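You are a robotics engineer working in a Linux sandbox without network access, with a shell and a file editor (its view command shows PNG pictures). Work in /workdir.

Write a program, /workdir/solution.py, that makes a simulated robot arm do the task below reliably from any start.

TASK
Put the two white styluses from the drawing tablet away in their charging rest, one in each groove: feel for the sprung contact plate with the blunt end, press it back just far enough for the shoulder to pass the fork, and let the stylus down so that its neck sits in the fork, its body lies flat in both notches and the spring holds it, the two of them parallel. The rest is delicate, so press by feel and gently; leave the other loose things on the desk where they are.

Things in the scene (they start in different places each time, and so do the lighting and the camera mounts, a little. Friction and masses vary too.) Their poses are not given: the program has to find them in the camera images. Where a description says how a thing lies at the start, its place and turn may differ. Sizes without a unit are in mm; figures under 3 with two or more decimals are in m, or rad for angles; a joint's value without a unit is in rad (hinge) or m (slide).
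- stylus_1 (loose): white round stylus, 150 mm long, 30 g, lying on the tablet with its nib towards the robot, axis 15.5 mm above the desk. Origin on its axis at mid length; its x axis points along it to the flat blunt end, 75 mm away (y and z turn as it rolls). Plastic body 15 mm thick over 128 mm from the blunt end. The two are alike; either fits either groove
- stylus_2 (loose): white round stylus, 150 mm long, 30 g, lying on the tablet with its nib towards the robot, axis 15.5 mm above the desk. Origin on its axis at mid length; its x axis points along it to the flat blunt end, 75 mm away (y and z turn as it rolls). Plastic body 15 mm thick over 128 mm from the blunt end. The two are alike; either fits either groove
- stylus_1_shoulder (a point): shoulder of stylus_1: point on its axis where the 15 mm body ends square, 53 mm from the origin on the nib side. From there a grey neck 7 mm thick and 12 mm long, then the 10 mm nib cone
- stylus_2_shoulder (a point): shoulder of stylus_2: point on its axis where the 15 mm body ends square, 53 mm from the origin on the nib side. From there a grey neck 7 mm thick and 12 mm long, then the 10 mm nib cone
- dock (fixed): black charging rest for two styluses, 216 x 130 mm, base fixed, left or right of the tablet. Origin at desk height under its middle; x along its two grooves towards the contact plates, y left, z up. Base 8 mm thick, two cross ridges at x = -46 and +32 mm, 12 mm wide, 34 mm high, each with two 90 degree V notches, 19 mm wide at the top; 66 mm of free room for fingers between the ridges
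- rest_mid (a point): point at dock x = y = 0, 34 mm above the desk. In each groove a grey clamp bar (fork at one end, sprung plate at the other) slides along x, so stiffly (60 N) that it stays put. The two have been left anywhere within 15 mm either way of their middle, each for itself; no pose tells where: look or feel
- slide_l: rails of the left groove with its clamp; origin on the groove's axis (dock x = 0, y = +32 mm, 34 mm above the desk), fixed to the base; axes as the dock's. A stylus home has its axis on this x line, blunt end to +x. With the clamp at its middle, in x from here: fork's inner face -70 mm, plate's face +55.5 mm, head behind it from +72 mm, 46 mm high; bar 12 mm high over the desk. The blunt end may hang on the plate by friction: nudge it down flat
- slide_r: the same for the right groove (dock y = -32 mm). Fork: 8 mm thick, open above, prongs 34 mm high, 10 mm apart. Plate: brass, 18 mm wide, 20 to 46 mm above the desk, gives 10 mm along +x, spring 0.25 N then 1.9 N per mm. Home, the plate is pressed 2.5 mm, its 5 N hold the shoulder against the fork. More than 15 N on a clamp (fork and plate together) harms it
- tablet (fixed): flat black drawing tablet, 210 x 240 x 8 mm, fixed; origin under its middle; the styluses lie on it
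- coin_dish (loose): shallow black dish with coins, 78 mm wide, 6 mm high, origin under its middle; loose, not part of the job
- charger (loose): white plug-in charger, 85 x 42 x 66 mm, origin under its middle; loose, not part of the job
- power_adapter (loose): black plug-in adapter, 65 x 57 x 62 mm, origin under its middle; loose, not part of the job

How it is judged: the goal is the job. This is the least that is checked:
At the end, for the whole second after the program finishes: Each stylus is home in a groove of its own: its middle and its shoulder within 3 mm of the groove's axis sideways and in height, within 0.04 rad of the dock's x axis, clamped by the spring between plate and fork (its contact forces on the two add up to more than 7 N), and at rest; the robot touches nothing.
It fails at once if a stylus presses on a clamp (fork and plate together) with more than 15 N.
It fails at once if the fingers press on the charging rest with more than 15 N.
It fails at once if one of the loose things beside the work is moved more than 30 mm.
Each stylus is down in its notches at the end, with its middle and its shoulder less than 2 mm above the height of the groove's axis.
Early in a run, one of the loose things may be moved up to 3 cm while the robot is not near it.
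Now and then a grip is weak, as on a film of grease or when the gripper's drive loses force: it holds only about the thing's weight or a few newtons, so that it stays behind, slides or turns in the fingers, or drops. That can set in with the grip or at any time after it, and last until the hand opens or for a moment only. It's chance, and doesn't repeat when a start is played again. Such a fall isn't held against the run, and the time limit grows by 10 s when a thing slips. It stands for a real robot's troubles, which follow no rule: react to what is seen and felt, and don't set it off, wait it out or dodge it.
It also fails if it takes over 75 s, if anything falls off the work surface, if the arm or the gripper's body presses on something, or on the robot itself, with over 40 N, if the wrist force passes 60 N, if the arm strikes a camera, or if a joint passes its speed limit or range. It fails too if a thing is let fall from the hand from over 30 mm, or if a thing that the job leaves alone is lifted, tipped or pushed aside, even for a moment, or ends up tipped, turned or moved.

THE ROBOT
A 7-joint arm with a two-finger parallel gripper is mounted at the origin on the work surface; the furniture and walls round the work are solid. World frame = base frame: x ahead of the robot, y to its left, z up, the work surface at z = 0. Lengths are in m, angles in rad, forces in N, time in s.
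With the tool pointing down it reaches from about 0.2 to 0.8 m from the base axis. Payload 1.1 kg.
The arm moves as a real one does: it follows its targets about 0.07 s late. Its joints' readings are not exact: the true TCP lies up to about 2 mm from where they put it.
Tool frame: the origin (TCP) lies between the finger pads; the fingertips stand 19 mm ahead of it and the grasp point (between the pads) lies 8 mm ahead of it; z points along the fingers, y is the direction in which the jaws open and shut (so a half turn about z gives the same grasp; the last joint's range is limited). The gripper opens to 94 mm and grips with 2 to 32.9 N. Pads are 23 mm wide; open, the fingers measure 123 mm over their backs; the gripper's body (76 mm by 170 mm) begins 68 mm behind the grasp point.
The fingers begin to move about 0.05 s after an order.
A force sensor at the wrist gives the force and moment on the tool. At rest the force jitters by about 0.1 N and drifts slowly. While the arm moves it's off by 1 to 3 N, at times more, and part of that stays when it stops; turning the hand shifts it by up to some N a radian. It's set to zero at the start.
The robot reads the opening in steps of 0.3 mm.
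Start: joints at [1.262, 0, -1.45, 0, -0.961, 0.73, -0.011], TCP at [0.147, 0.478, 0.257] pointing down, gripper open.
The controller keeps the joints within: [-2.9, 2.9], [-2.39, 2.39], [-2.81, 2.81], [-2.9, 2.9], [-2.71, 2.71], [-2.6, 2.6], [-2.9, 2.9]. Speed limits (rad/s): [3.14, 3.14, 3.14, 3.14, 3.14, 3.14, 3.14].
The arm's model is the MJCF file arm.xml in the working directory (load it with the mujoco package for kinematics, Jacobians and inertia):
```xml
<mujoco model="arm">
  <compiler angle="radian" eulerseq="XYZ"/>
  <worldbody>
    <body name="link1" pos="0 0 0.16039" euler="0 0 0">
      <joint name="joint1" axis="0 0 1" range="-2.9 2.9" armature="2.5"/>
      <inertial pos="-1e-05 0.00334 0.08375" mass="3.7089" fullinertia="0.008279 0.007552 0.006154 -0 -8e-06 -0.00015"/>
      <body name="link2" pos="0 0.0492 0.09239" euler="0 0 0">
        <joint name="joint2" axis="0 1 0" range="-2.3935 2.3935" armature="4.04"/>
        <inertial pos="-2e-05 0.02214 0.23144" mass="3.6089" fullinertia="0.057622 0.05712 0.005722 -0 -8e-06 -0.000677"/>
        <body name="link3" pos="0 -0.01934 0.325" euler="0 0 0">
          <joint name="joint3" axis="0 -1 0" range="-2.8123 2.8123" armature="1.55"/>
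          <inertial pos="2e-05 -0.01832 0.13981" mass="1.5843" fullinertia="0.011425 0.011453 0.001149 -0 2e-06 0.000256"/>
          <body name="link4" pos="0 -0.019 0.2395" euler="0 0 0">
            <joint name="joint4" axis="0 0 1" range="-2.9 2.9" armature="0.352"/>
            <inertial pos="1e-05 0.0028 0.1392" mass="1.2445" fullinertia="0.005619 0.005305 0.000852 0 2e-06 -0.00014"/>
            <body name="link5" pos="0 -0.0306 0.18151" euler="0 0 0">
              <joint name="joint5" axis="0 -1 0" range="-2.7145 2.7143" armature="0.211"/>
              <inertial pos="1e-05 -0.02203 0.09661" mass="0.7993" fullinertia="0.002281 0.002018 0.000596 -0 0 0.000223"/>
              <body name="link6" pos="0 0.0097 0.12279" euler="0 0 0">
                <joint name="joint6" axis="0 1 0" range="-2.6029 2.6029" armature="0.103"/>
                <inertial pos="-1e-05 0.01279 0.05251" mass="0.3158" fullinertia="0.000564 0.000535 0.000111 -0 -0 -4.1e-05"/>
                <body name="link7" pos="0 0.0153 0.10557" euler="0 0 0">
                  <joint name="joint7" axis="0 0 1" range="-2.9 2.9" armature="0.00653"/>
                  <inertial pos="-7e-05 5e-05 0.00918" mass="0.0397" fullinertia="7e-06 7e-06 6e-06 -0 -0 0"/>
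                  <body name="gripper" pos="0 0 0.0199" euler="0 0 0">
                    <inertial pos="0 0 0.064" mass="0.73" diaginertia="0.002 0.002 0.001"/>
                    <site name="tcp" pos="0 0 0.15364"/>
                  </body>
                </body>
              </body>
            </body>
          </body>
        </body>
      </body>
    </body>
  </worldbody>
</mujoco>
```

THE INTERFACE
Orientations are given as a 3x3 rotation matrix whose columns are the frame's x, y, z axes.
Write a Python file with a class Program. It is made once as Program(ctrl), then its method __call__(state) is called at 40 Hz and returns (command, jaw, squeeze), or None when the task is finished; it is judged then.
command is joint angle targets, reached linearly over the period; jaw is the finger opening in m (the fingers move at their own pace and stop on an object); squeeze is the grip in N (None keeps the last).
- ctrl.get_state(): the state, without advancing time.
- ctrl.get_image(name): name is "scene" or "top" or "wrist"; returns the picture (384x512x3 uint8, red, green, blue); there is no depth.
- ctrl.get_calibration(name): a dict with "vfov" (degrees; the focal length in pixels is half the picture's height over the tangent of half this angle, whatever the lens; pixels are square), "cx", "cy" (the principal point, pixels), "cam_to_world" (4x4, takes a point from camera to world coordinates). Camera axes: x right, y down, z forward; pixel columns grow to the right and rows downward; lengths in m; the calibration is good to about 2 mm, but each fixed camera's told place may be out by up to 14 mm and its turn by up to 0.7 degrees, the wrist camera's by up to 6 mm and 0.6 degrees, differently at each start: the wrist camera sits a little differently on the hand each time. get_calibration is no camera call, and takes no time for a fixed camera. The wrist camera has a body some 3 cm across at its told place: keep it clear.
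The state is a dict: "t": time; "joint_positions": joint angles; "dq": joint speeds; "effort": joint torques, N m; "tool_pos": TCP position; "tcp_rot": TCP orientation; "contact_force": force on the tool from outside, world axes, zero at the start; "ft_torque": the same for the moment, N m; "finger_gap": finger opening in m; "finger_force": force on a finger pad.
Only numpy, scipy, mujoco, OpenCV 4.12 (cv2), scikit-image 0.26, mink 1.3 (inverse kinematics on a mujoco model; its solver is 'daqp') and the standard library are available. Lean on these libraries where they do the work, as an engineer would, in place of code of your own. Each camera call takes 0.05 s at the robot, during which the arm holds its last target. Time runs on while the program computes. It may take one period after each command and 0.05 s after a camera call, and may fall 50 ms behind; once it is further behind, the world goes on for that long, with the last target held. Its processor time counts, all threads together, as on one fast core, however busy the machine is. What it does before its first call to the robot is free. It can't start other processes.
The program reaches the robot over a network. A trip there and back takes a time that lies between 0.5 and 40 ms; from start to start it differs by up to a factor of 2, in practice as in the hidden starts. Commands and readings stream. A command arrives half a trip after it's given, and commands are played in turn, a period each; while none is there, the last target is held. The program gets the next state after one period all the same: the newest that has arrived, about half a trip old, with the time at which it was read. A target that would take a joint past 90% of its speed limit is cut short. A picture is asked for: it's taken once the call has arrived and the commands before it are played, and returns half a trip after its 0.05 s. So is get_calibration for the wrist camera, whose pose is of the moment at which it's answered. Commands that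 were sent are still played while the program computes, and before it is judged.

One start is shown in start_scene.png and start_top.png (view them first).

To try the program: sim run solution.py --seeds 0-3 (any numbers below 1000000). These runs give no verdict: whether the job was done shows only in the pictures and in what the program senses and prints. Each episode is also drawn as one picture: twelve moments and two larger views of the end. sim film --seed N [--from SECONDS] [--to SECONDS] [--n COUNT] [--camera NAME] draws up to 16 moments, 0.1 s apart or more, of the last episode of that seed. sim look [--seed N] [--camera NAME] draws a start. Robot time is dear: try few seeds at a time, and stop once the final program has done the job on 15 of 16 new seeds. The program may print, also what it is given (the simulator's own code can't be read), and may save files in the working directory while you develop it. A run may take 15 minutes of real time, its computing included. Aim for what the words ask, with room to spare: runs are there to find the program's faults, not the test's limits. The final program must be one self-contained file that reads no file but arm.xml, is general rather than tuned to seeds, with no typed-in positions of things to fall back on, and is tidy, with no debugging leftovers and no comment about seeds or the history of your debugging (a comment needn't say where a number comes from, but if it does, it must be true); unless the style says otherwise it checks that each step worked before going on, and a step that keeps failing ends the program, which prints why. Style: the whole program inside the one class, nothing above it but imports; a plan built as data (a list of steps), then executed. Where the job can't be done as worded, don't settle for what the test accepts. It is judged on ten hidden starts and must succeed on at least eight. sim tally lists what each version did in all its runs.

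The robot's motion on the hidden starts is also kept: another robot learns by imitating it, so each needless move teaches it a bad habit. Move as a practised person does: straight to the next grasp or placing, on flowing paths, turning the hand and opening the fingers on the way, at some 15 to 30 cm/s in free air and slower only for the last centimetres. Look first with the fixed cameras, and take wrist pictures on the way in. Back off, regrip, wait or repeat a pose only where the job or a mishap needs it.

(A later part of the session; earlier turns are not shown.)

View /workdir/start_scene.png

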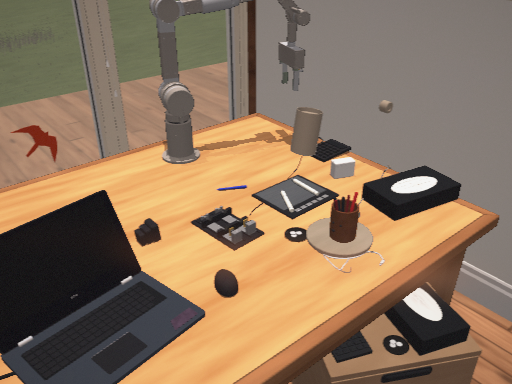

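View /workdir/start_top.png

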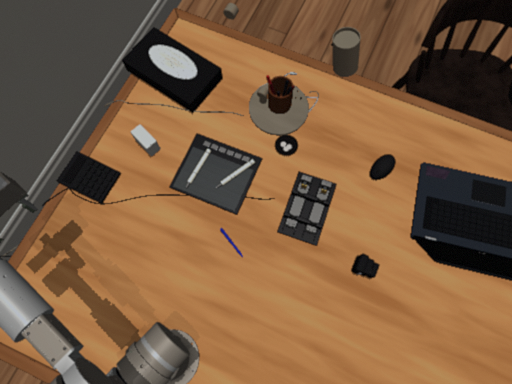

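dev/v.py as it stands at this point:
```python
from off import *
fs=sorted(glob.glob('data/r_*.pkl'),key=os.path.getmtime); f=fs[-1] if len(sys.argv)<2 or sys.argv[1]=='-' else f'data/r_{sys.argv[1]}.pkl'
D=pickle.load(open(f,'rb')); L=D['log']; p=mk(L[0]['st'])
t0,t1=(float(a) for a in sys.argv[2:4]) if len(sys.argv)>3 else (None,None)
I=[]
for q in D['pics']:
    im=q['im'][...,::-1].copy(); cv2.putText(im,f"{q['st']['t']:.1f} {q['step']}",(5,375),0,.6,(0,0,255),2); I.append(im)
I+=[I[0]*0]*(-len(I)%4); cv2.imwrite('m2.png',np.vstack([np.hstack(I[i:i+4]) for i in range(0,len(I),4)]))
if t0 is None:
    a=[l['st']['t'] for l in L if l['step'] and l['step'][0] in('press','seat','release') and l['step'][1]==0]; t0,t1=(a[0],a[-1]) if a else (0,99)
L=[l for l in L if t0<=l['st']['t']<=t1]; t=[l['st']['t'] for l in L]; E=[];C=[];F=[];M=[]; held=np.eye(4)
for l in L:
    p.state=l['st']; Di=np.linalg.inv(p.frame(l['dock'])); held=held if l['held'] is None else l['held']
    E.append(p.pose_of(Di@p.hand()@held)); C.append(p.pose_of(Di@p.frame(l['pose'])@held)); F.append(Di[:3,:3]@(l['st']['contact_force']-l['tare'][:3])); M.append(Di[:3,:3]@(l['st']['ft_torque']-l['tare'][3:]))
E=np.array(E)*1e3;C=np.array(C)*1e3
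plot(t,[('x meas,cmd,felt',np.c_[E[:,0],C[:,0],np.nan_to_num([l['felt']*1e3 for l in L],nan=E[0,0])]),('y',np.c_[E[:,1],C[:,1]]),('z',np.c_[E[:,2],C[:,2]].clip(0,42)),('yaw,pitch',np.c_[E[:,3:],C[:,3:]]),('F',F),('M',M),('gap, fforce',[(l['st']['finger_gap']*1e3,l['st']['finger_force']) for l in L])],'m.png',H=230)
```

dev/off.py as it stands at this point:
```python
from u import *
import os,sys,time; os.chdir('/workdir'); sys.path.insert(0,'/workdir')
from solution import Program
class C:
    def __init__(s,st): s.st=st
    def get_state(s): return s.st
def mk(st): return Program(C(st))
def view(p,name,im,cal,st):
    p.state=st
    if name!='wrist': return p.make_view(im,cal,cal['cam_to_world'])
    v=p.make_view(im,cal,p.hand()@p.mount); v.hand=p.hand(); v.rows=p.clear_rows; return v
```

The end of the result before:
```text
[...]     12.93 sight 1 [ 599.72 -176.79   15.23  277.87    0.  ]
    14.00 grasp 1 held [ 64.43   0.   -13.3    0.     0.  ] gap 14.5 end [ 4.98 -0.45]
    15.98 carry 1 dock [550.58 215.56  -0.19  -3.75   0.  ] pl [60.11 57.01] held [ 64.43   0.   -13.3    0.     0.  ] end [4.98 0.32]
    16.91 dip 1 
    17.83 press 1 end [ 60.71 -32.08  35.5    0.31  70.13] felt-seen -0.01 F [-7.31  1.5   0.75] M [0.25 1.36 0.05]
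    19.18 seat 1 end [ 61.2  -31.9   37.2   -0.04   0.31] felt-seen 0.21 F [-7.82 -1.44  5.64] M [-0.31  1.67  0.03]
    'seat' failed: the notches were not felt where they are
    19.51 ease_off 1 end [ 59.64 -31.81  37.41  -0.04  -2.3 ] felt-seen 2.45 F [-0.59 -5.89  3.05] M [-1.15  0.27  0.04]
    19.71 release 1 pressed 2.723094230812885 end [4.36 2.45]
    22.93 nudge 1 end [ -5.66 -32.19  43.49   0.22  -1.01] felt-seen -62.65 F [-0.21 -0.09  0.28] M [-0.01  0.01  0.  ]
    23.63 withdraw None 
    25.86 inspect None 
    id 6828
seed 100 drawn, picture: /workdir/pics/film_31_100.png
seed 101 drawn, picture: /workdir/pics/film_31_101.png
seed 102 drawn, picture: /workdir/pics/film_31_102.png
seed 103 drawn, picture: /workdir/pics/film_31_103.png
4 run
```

```bash
cd /workdir/dev; python v.py c2a6 6.8 13; cp ../m.png ../m3.png;  python v.py d470 7.3 13.7; cp ../m.png ../m4.png; python v.py 6828 16.8 23
```

View /workdir/m3.png

View /workdir/m4.png

View /workdir/m.png

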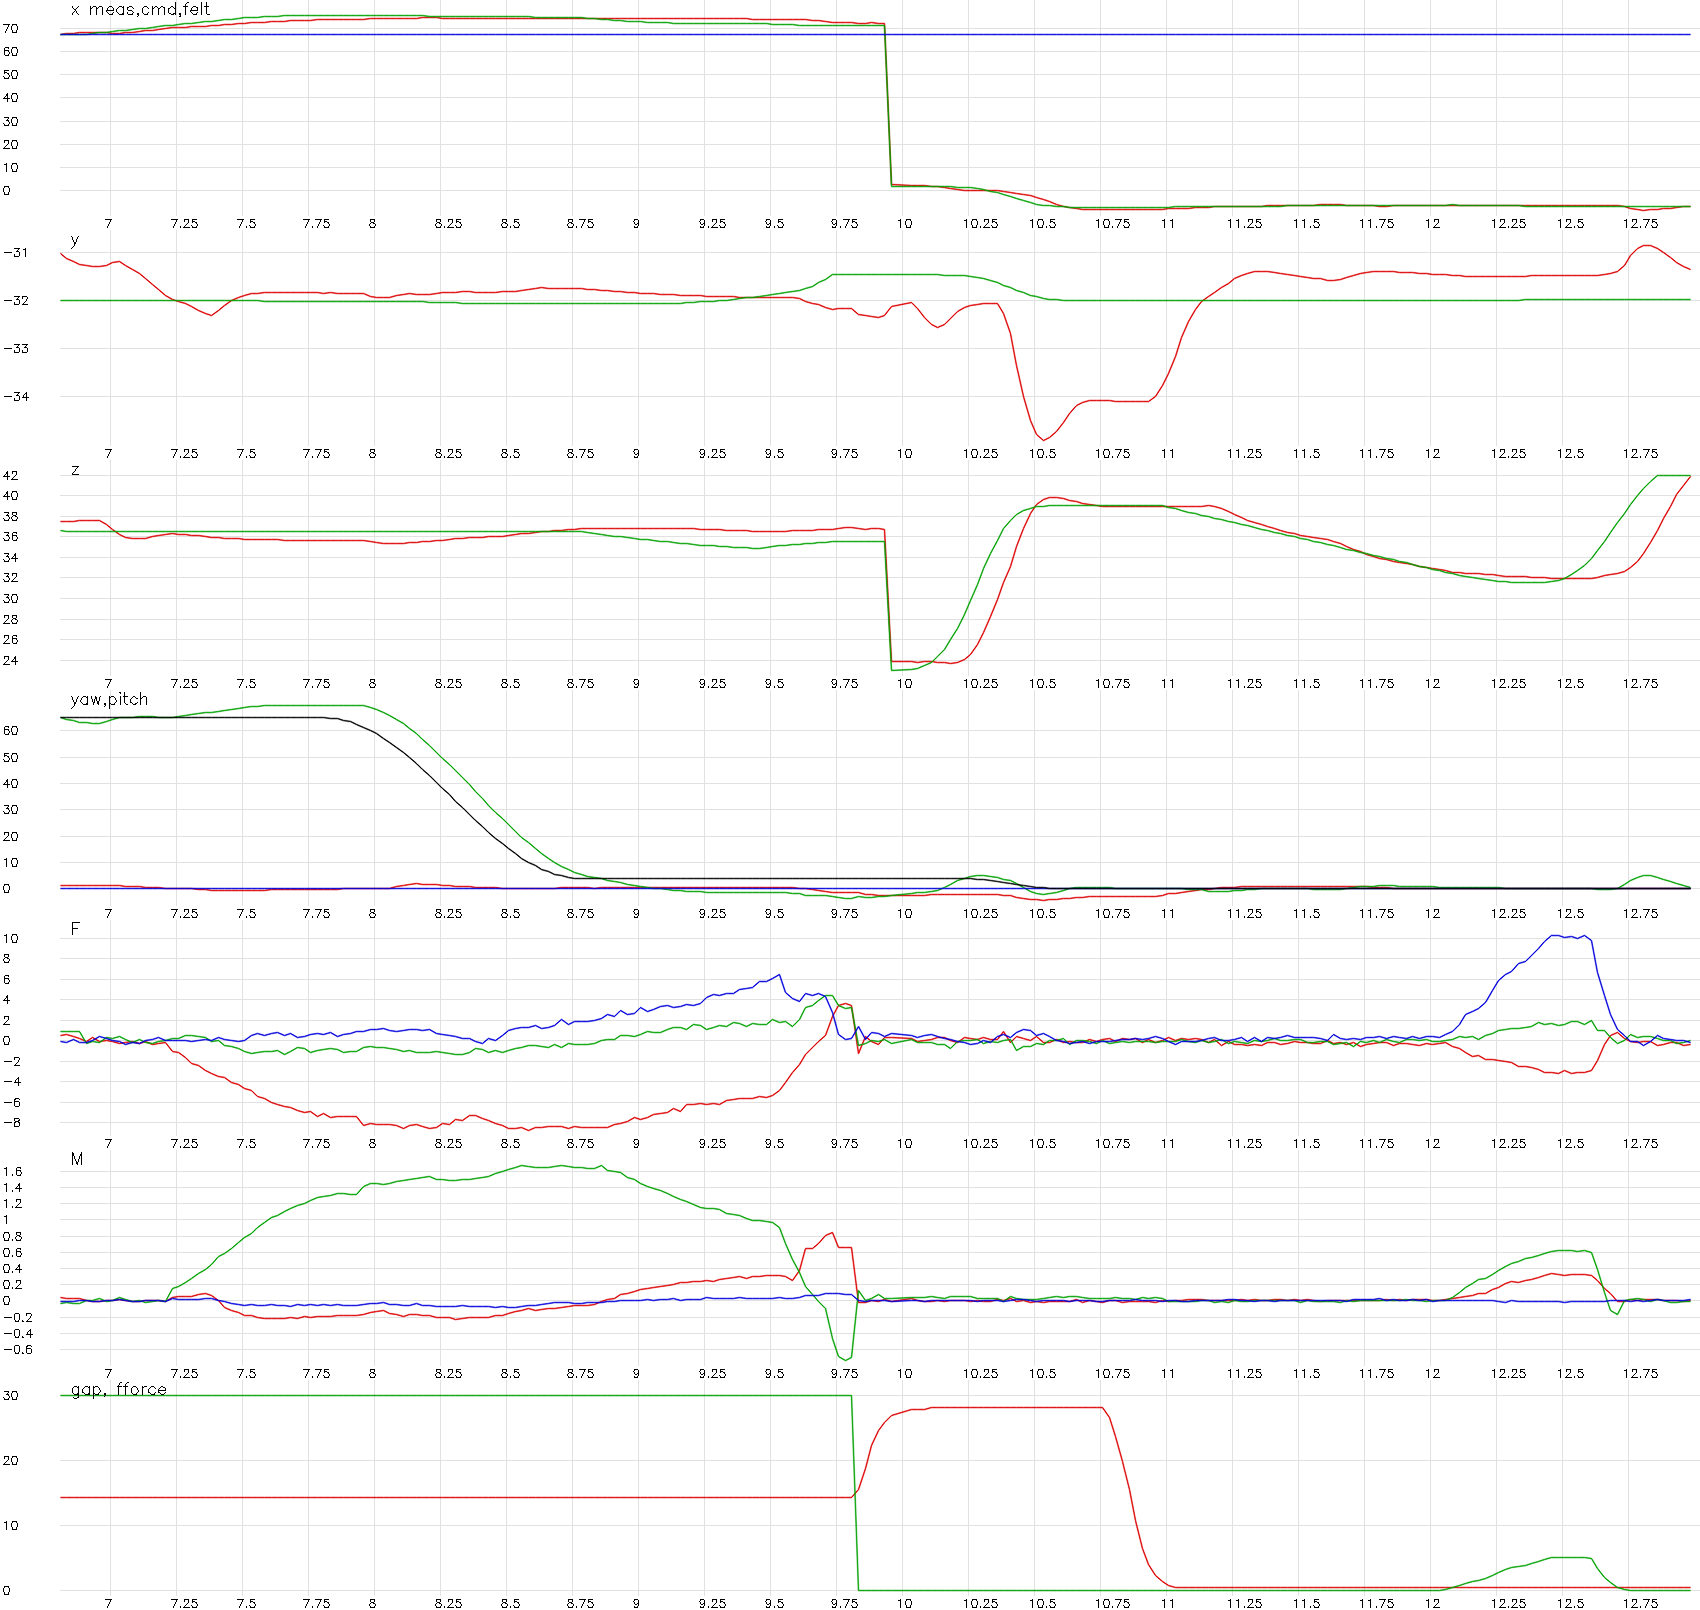

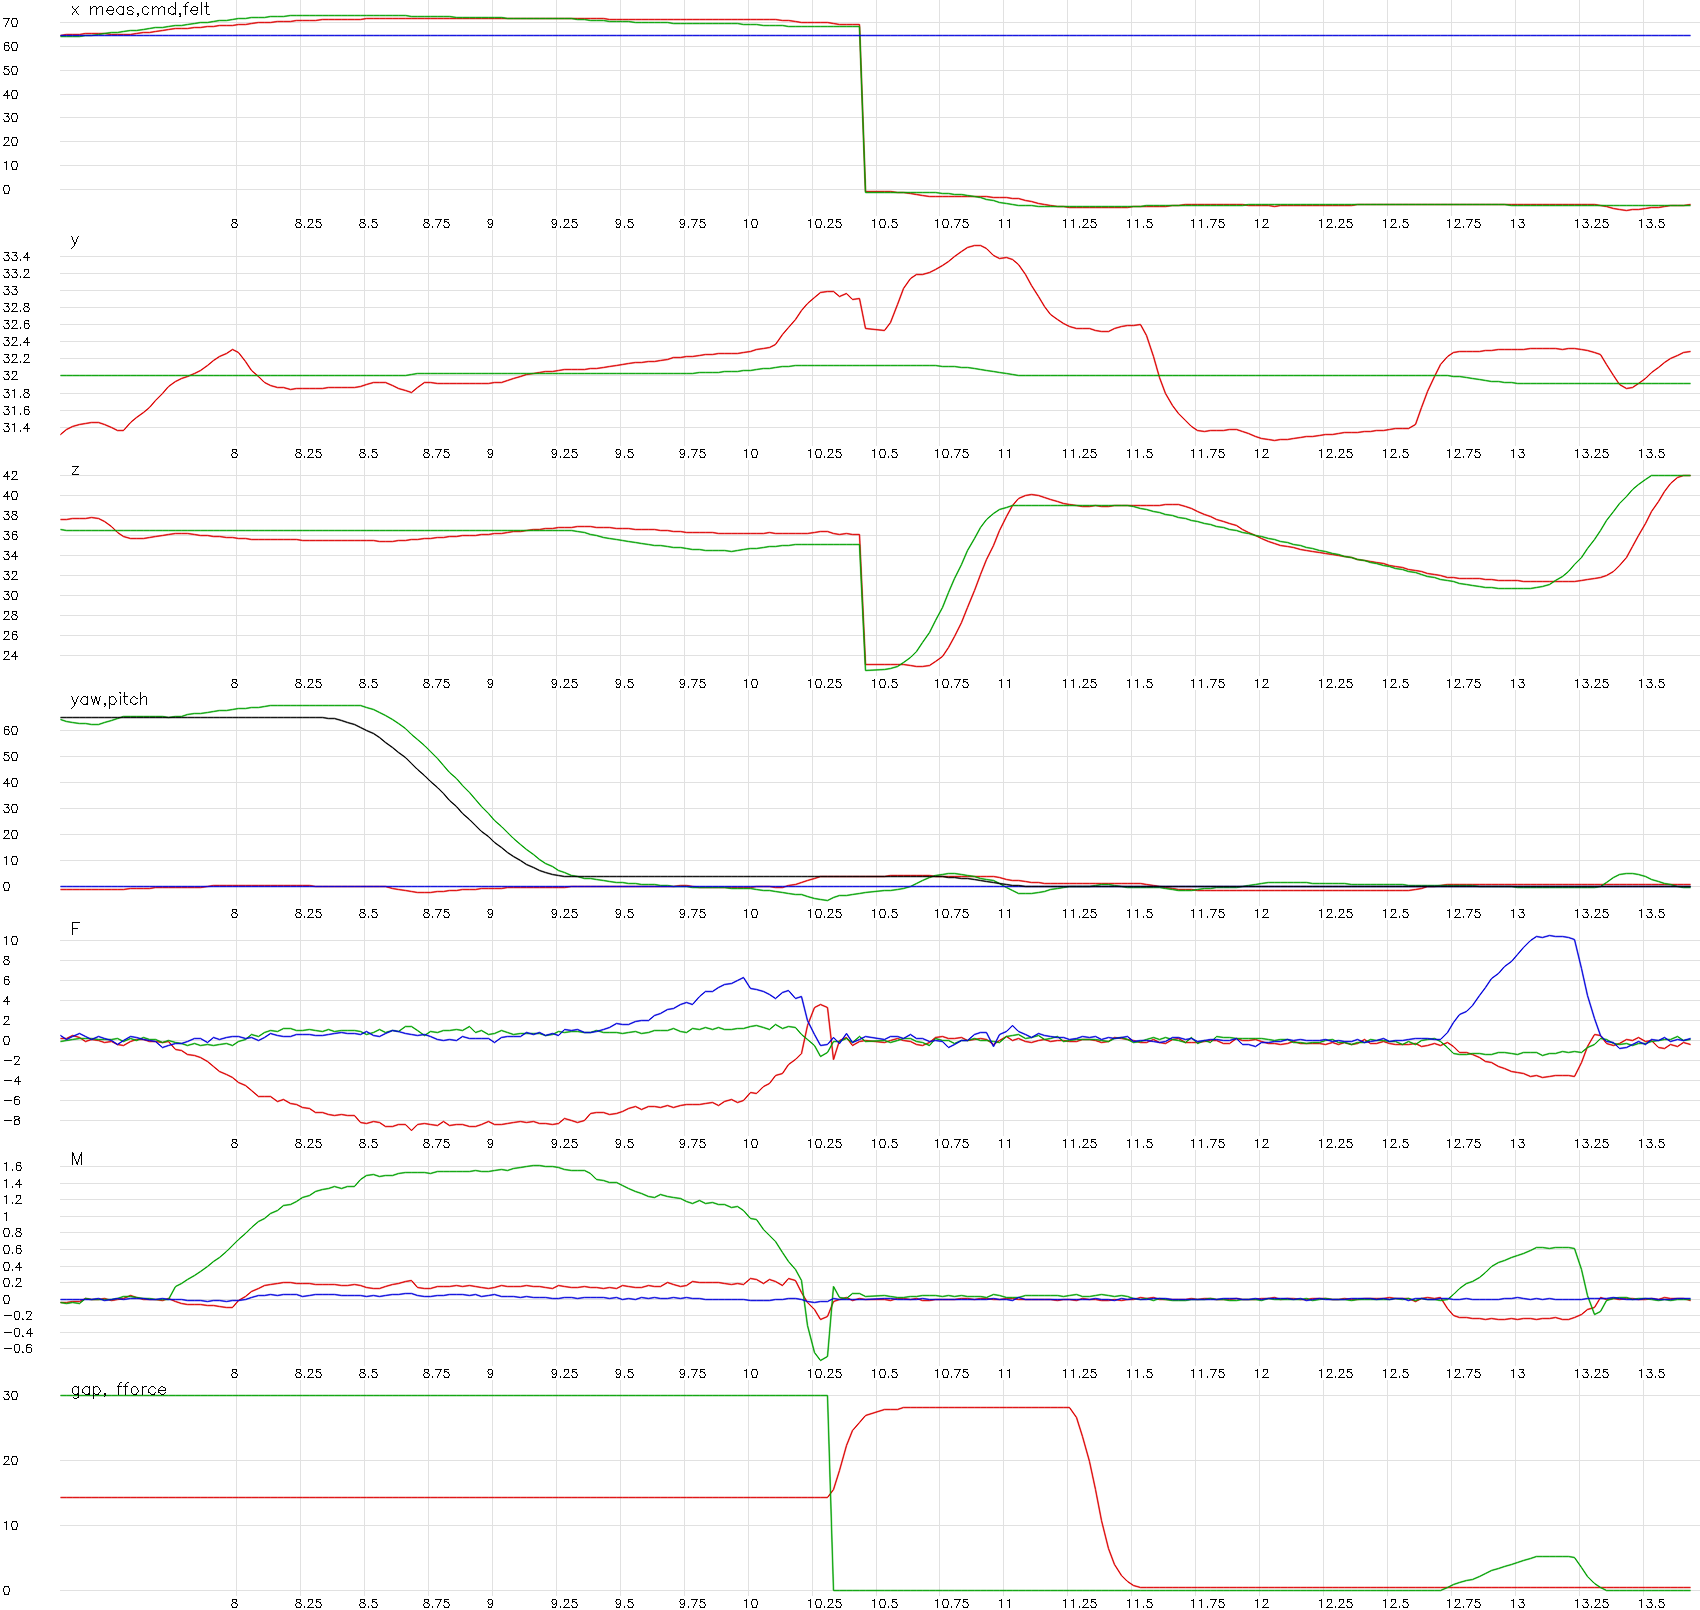

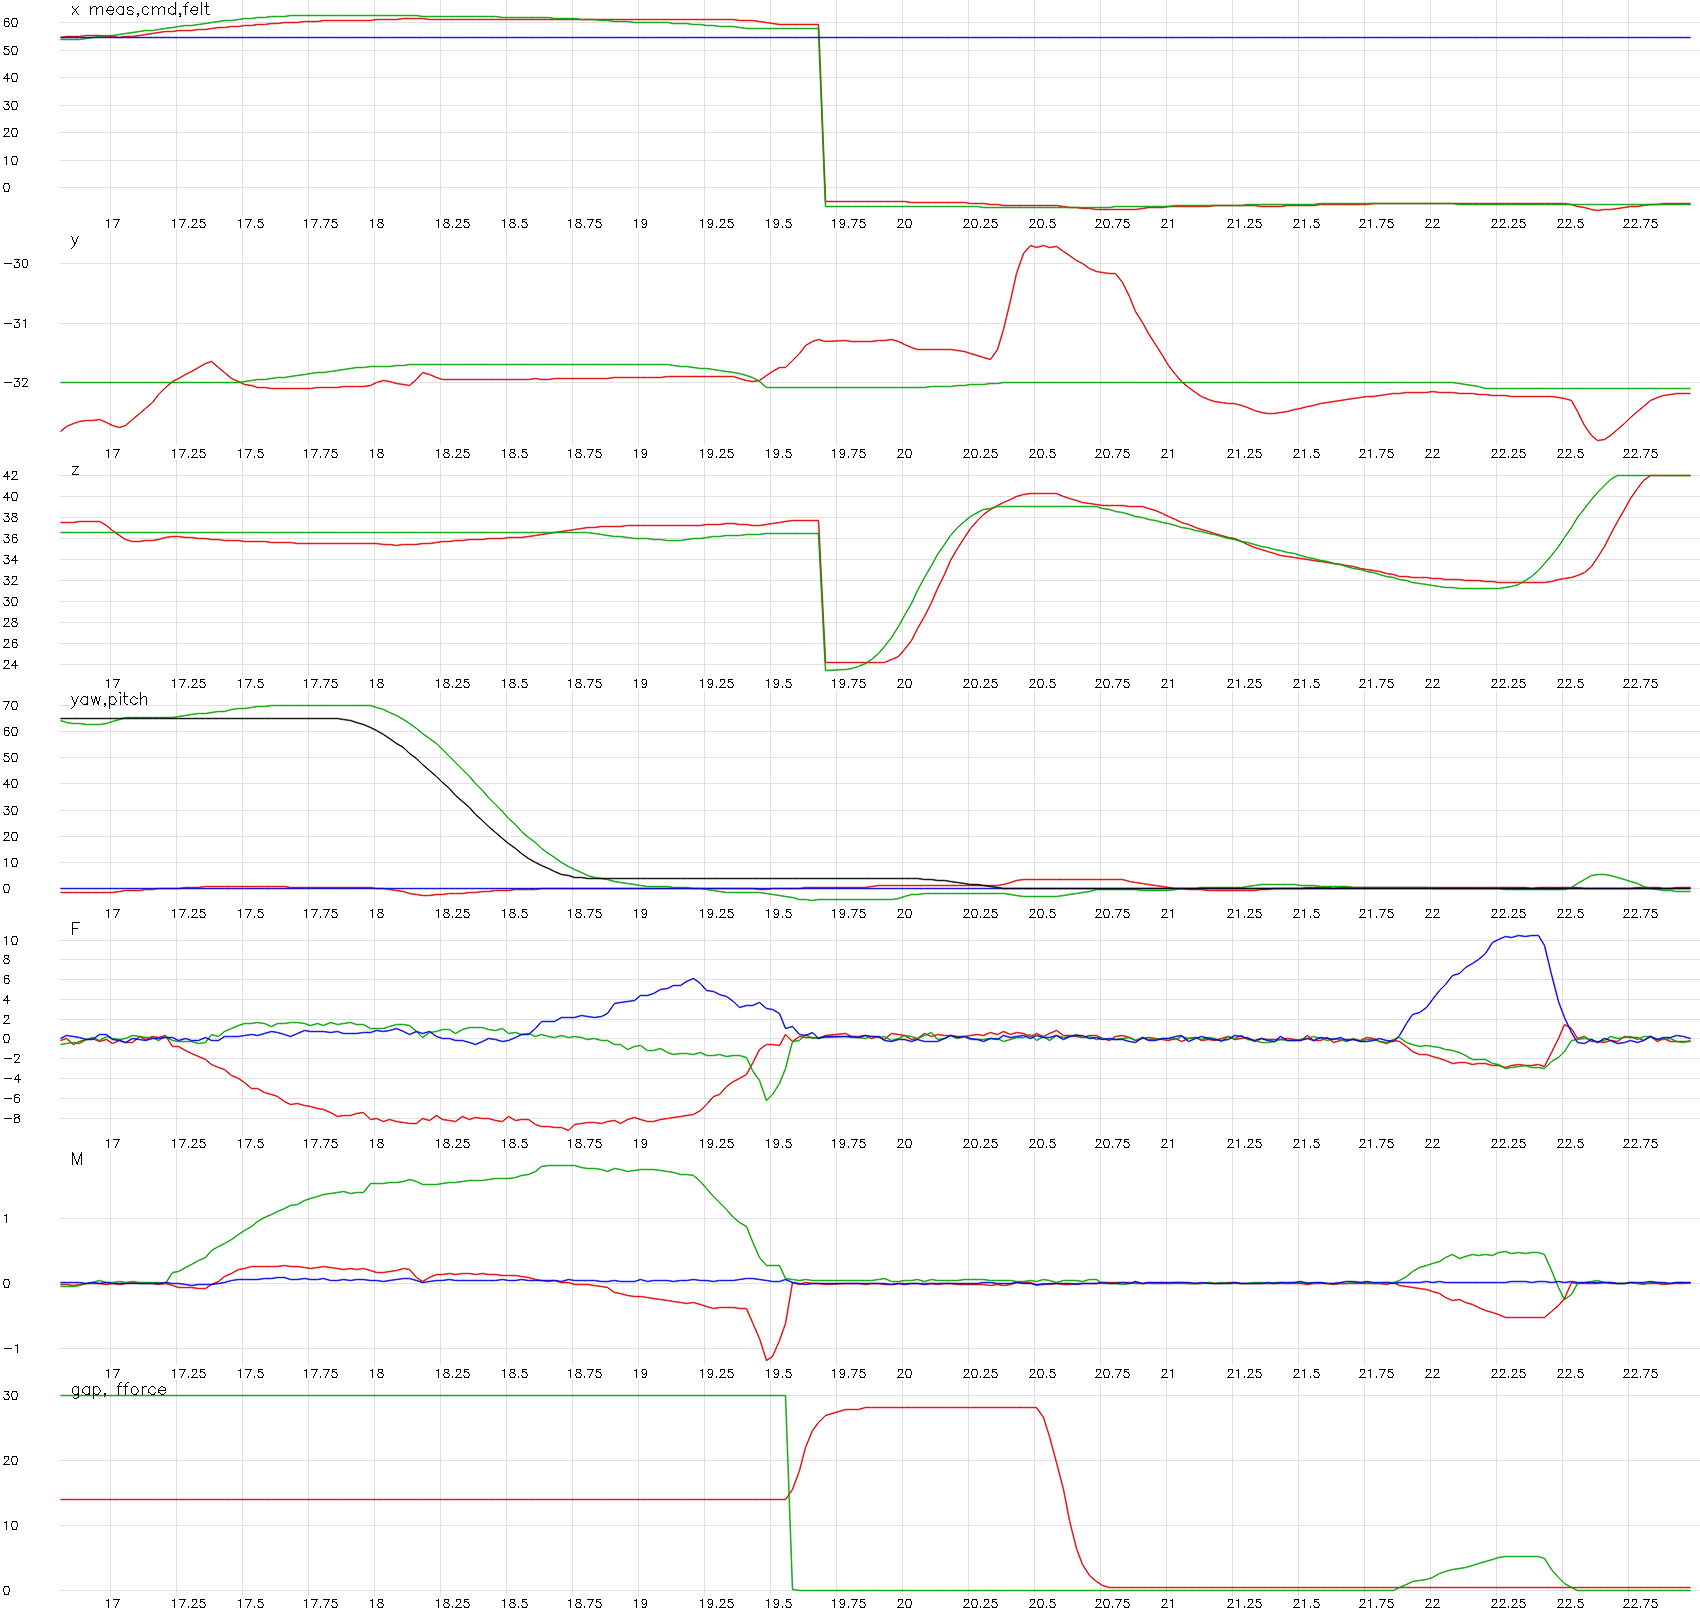

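```bash
cd /workdir/dev; cat > g.py <<'E'
from off import *
rows=[];
for r in sys.argv[1:]:
    D=pickle.load(open(f'data/r_{r}.pkl','rb')); L=D['log']
    for j in (0,1):
        for s in ('grasp','carry','dip','press','seat'):
            l=[x['st'] for x in L if x['step']==(s,j)]
            g=[round(x['finger_gap']*1e3,1) for x in l]; f=[x['finger_force'] for x in l]
            if s!='grasp': print(r,j,s,sorted(set(g)),np.round([min(f),max(f)],2))
        e=[e for e in D['ev'] if e[:2]==('grasp',j)][0]; 
        l=[x for x in L if e[2]-.35<x['st']['t']<e[2]+.4]
        print('  z',np.round([x['st']['tool_pos'][2]*1e3 for x in l][::2],1)); print('  Fz',np.round([x['st']['contact_force'][2]-l[0]['st']['contact_force'][2] for x in l][::2],1))
E
python g.py 9486 c2a6 d470 6828; cat pp.py; python pp.py c2a6:4.4,6.0,16.2,18.0 d470:4.9,6.5,16.7,18.5
```

View /workdir/m2.png

```text
9486 0 carry [14.2, 14.5] [29.99 30.56]
9486 0 dip [14.2] [29.99 29.99]
9486 0 press [14.2] [29.99 29.99]
9486 0 seat [14.2] [29.99 29.99]
  z [31.9 30.3 29.5 29.2 29.1 29.1 29.  29.  29.  29.  29.6 33.1 39.8 48.9]
  Fz [ 0.   0.2  0.1  0.2  0.1  0.3  0.5  0.6  0.5  0.9 -1.7 -1.1 -0.8  0.3]
9486 1 carry [14.2, 14.5] [29.99 30.56]
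9486 1 dip [14.2] [29.99 29.99]
9486 1 press [14.2] [29.99 29.99]
9486 1 seat [14.2] [29.99 30.  ]
  z [31.2 29.5 28.7 28.6 28.5 28.5 28.5 28.5 28.5 28.5 29.2 32.9 39.7 48.9]
  Fz [ 0.   0.2  0.3  0.4  0.4  0.1  0.1  0.4  0.5  0.4 -0.9 -0.6 -0.5 -0.2]
c2a6 0 carry [14.2, 14.5, 14.9] [ 2.37 30.55]
c2a6 0 dip [14.2] [30. 30.]
c2a6 0 press [14.2] [30.   30.01]
c2a6 0 seat [14.2] [30.   30.01]
  z [31.5 29.9 29.1 28.9 28.8 28.7 28.7 28.6 28.6 28.6 29.2 32.7 39.5 48.6]
  Fz [ 0.  -0.2  0.1  0.5  0.5  0.5  0.5  0.7  0.9  0.9 -0.7 -0.9 -1.  -1.4]
c2a6 1 carry [14.2, 14.5] [17.91 30.52]
c2a6 1 dip [14.5] [17.91 17.91]
c2a6 1 press [14.2, 14.5] [17.91 30.01]
c2a6 1 seat [14.2] [30. 30.]
  z [30.5 29.  28.3 28.1 28.1 28.1 28.1 28.1 28.1 28.1 28.8 32.5 39.4 48.6]
  Fz [ 0.   0.2  0.1 -0.   0.3  0.3  0.2  0.3  0.3  0.8 -1.  -0.7 -0.5 -0.2]
d470 0 carry [14.2, 14.5, 14.9] [ 2.29 30.48]
d470 0 dip [14.2] [30. 30.]
d470 0 press [14.2] [30.   30.01]
d470 0 seat [14.2] [30.   30.01]
  z [32.1 30.5 29.8 29.6 29.5 29.4 29.4 29.4 29.4 29.4 30.  33.5 40.3 49.4]
  Fz [ 0.  -0.3  0.1  0.4  0.2  0.3  0.3  0.9  0.8  0.8 -0.6 -0.9 -1.4 -0.4]
d470 1 carry [14.2, 14.5] [30.   30.56]
d470 1 dip [14.2] [30. 30.]
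d470 1 press [14.2] [30. 30.]
d470 1 seat [14.2] [30. 30.]
  z [31.7 29.9 29.1 28.9 28.8 28.7 28.7 28.7 28.7 28.7 29.5 33.3 40.3 49.5]
  Fz [ 0.  -0.1 -0.   0.1  0.2  0.   0.1  0.4  0.5 -0.1 -1.5 -2.4 -1.7 -0.7]
6828 0 carry [14.2, 14.5] [30.   30.56]
6828 0 dip [14.2] [30. 30.]
6828 0 press [14.2] [30. 30.]
6828 0 seat [14.2] [30. 30.]
  z [32.2 30.4 29.5 29.3 29.2 29.1 29.  29.  29.  29.  29.6 33.  39.7 48.9]
  Fz [ 0.   0.   0.2  0.2  0.2  0.4  0.3  0.8  0.9  1.2 -1.1 -1.  -1.7 -0.3]
6828 1 carry [13.9, 14.2, 14.5, 14.9] [ 2.25 30.54]
6828 1 dip [13.9] [30. 30.]
6828 1 press [13.9] [30.   30.02]
6828 1 seat [13.9] [30.   30.02]
  z [31.2 29.5 28.7 28.5 28.5 28.5 28.5 28.5 28.5 28.5 29.2 32.7 39.5 48.7]
  Fz [ 0.  -0.2 -0.3 -0.1  0.   0.1 -0.1 -0.  -0.   0.2 -1.4 -1.4 -0.7 -0.2]
from tr import *
I=[]
for a in sys.argv[1:]:
  id,ts=a.split(':'); D=pickle.load(open(f'data/r_{id}.pkl','rb')); P=D['pics']
  for t in map(float,ts.split(',')):
    q=min(P,key=lambda q:abs(q['st']['t']-t)); im=cv2.resize(q['im'][0:240,130:370,::-1],None,fx=2,fy=2,interpolation=cv2.INTER_CUBIC); cv2.putText(im,f"{id} {t} {q['step']}",(5,470),0,.6,(0,0,255),2); I.append(im)
I+=[I[0]*0]*(-len(I)%4)
cv2.imwrite('m2.png',np.vstack([np.hstack(I[i:i+4]) for i in range(0,len(I),4)]))
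```

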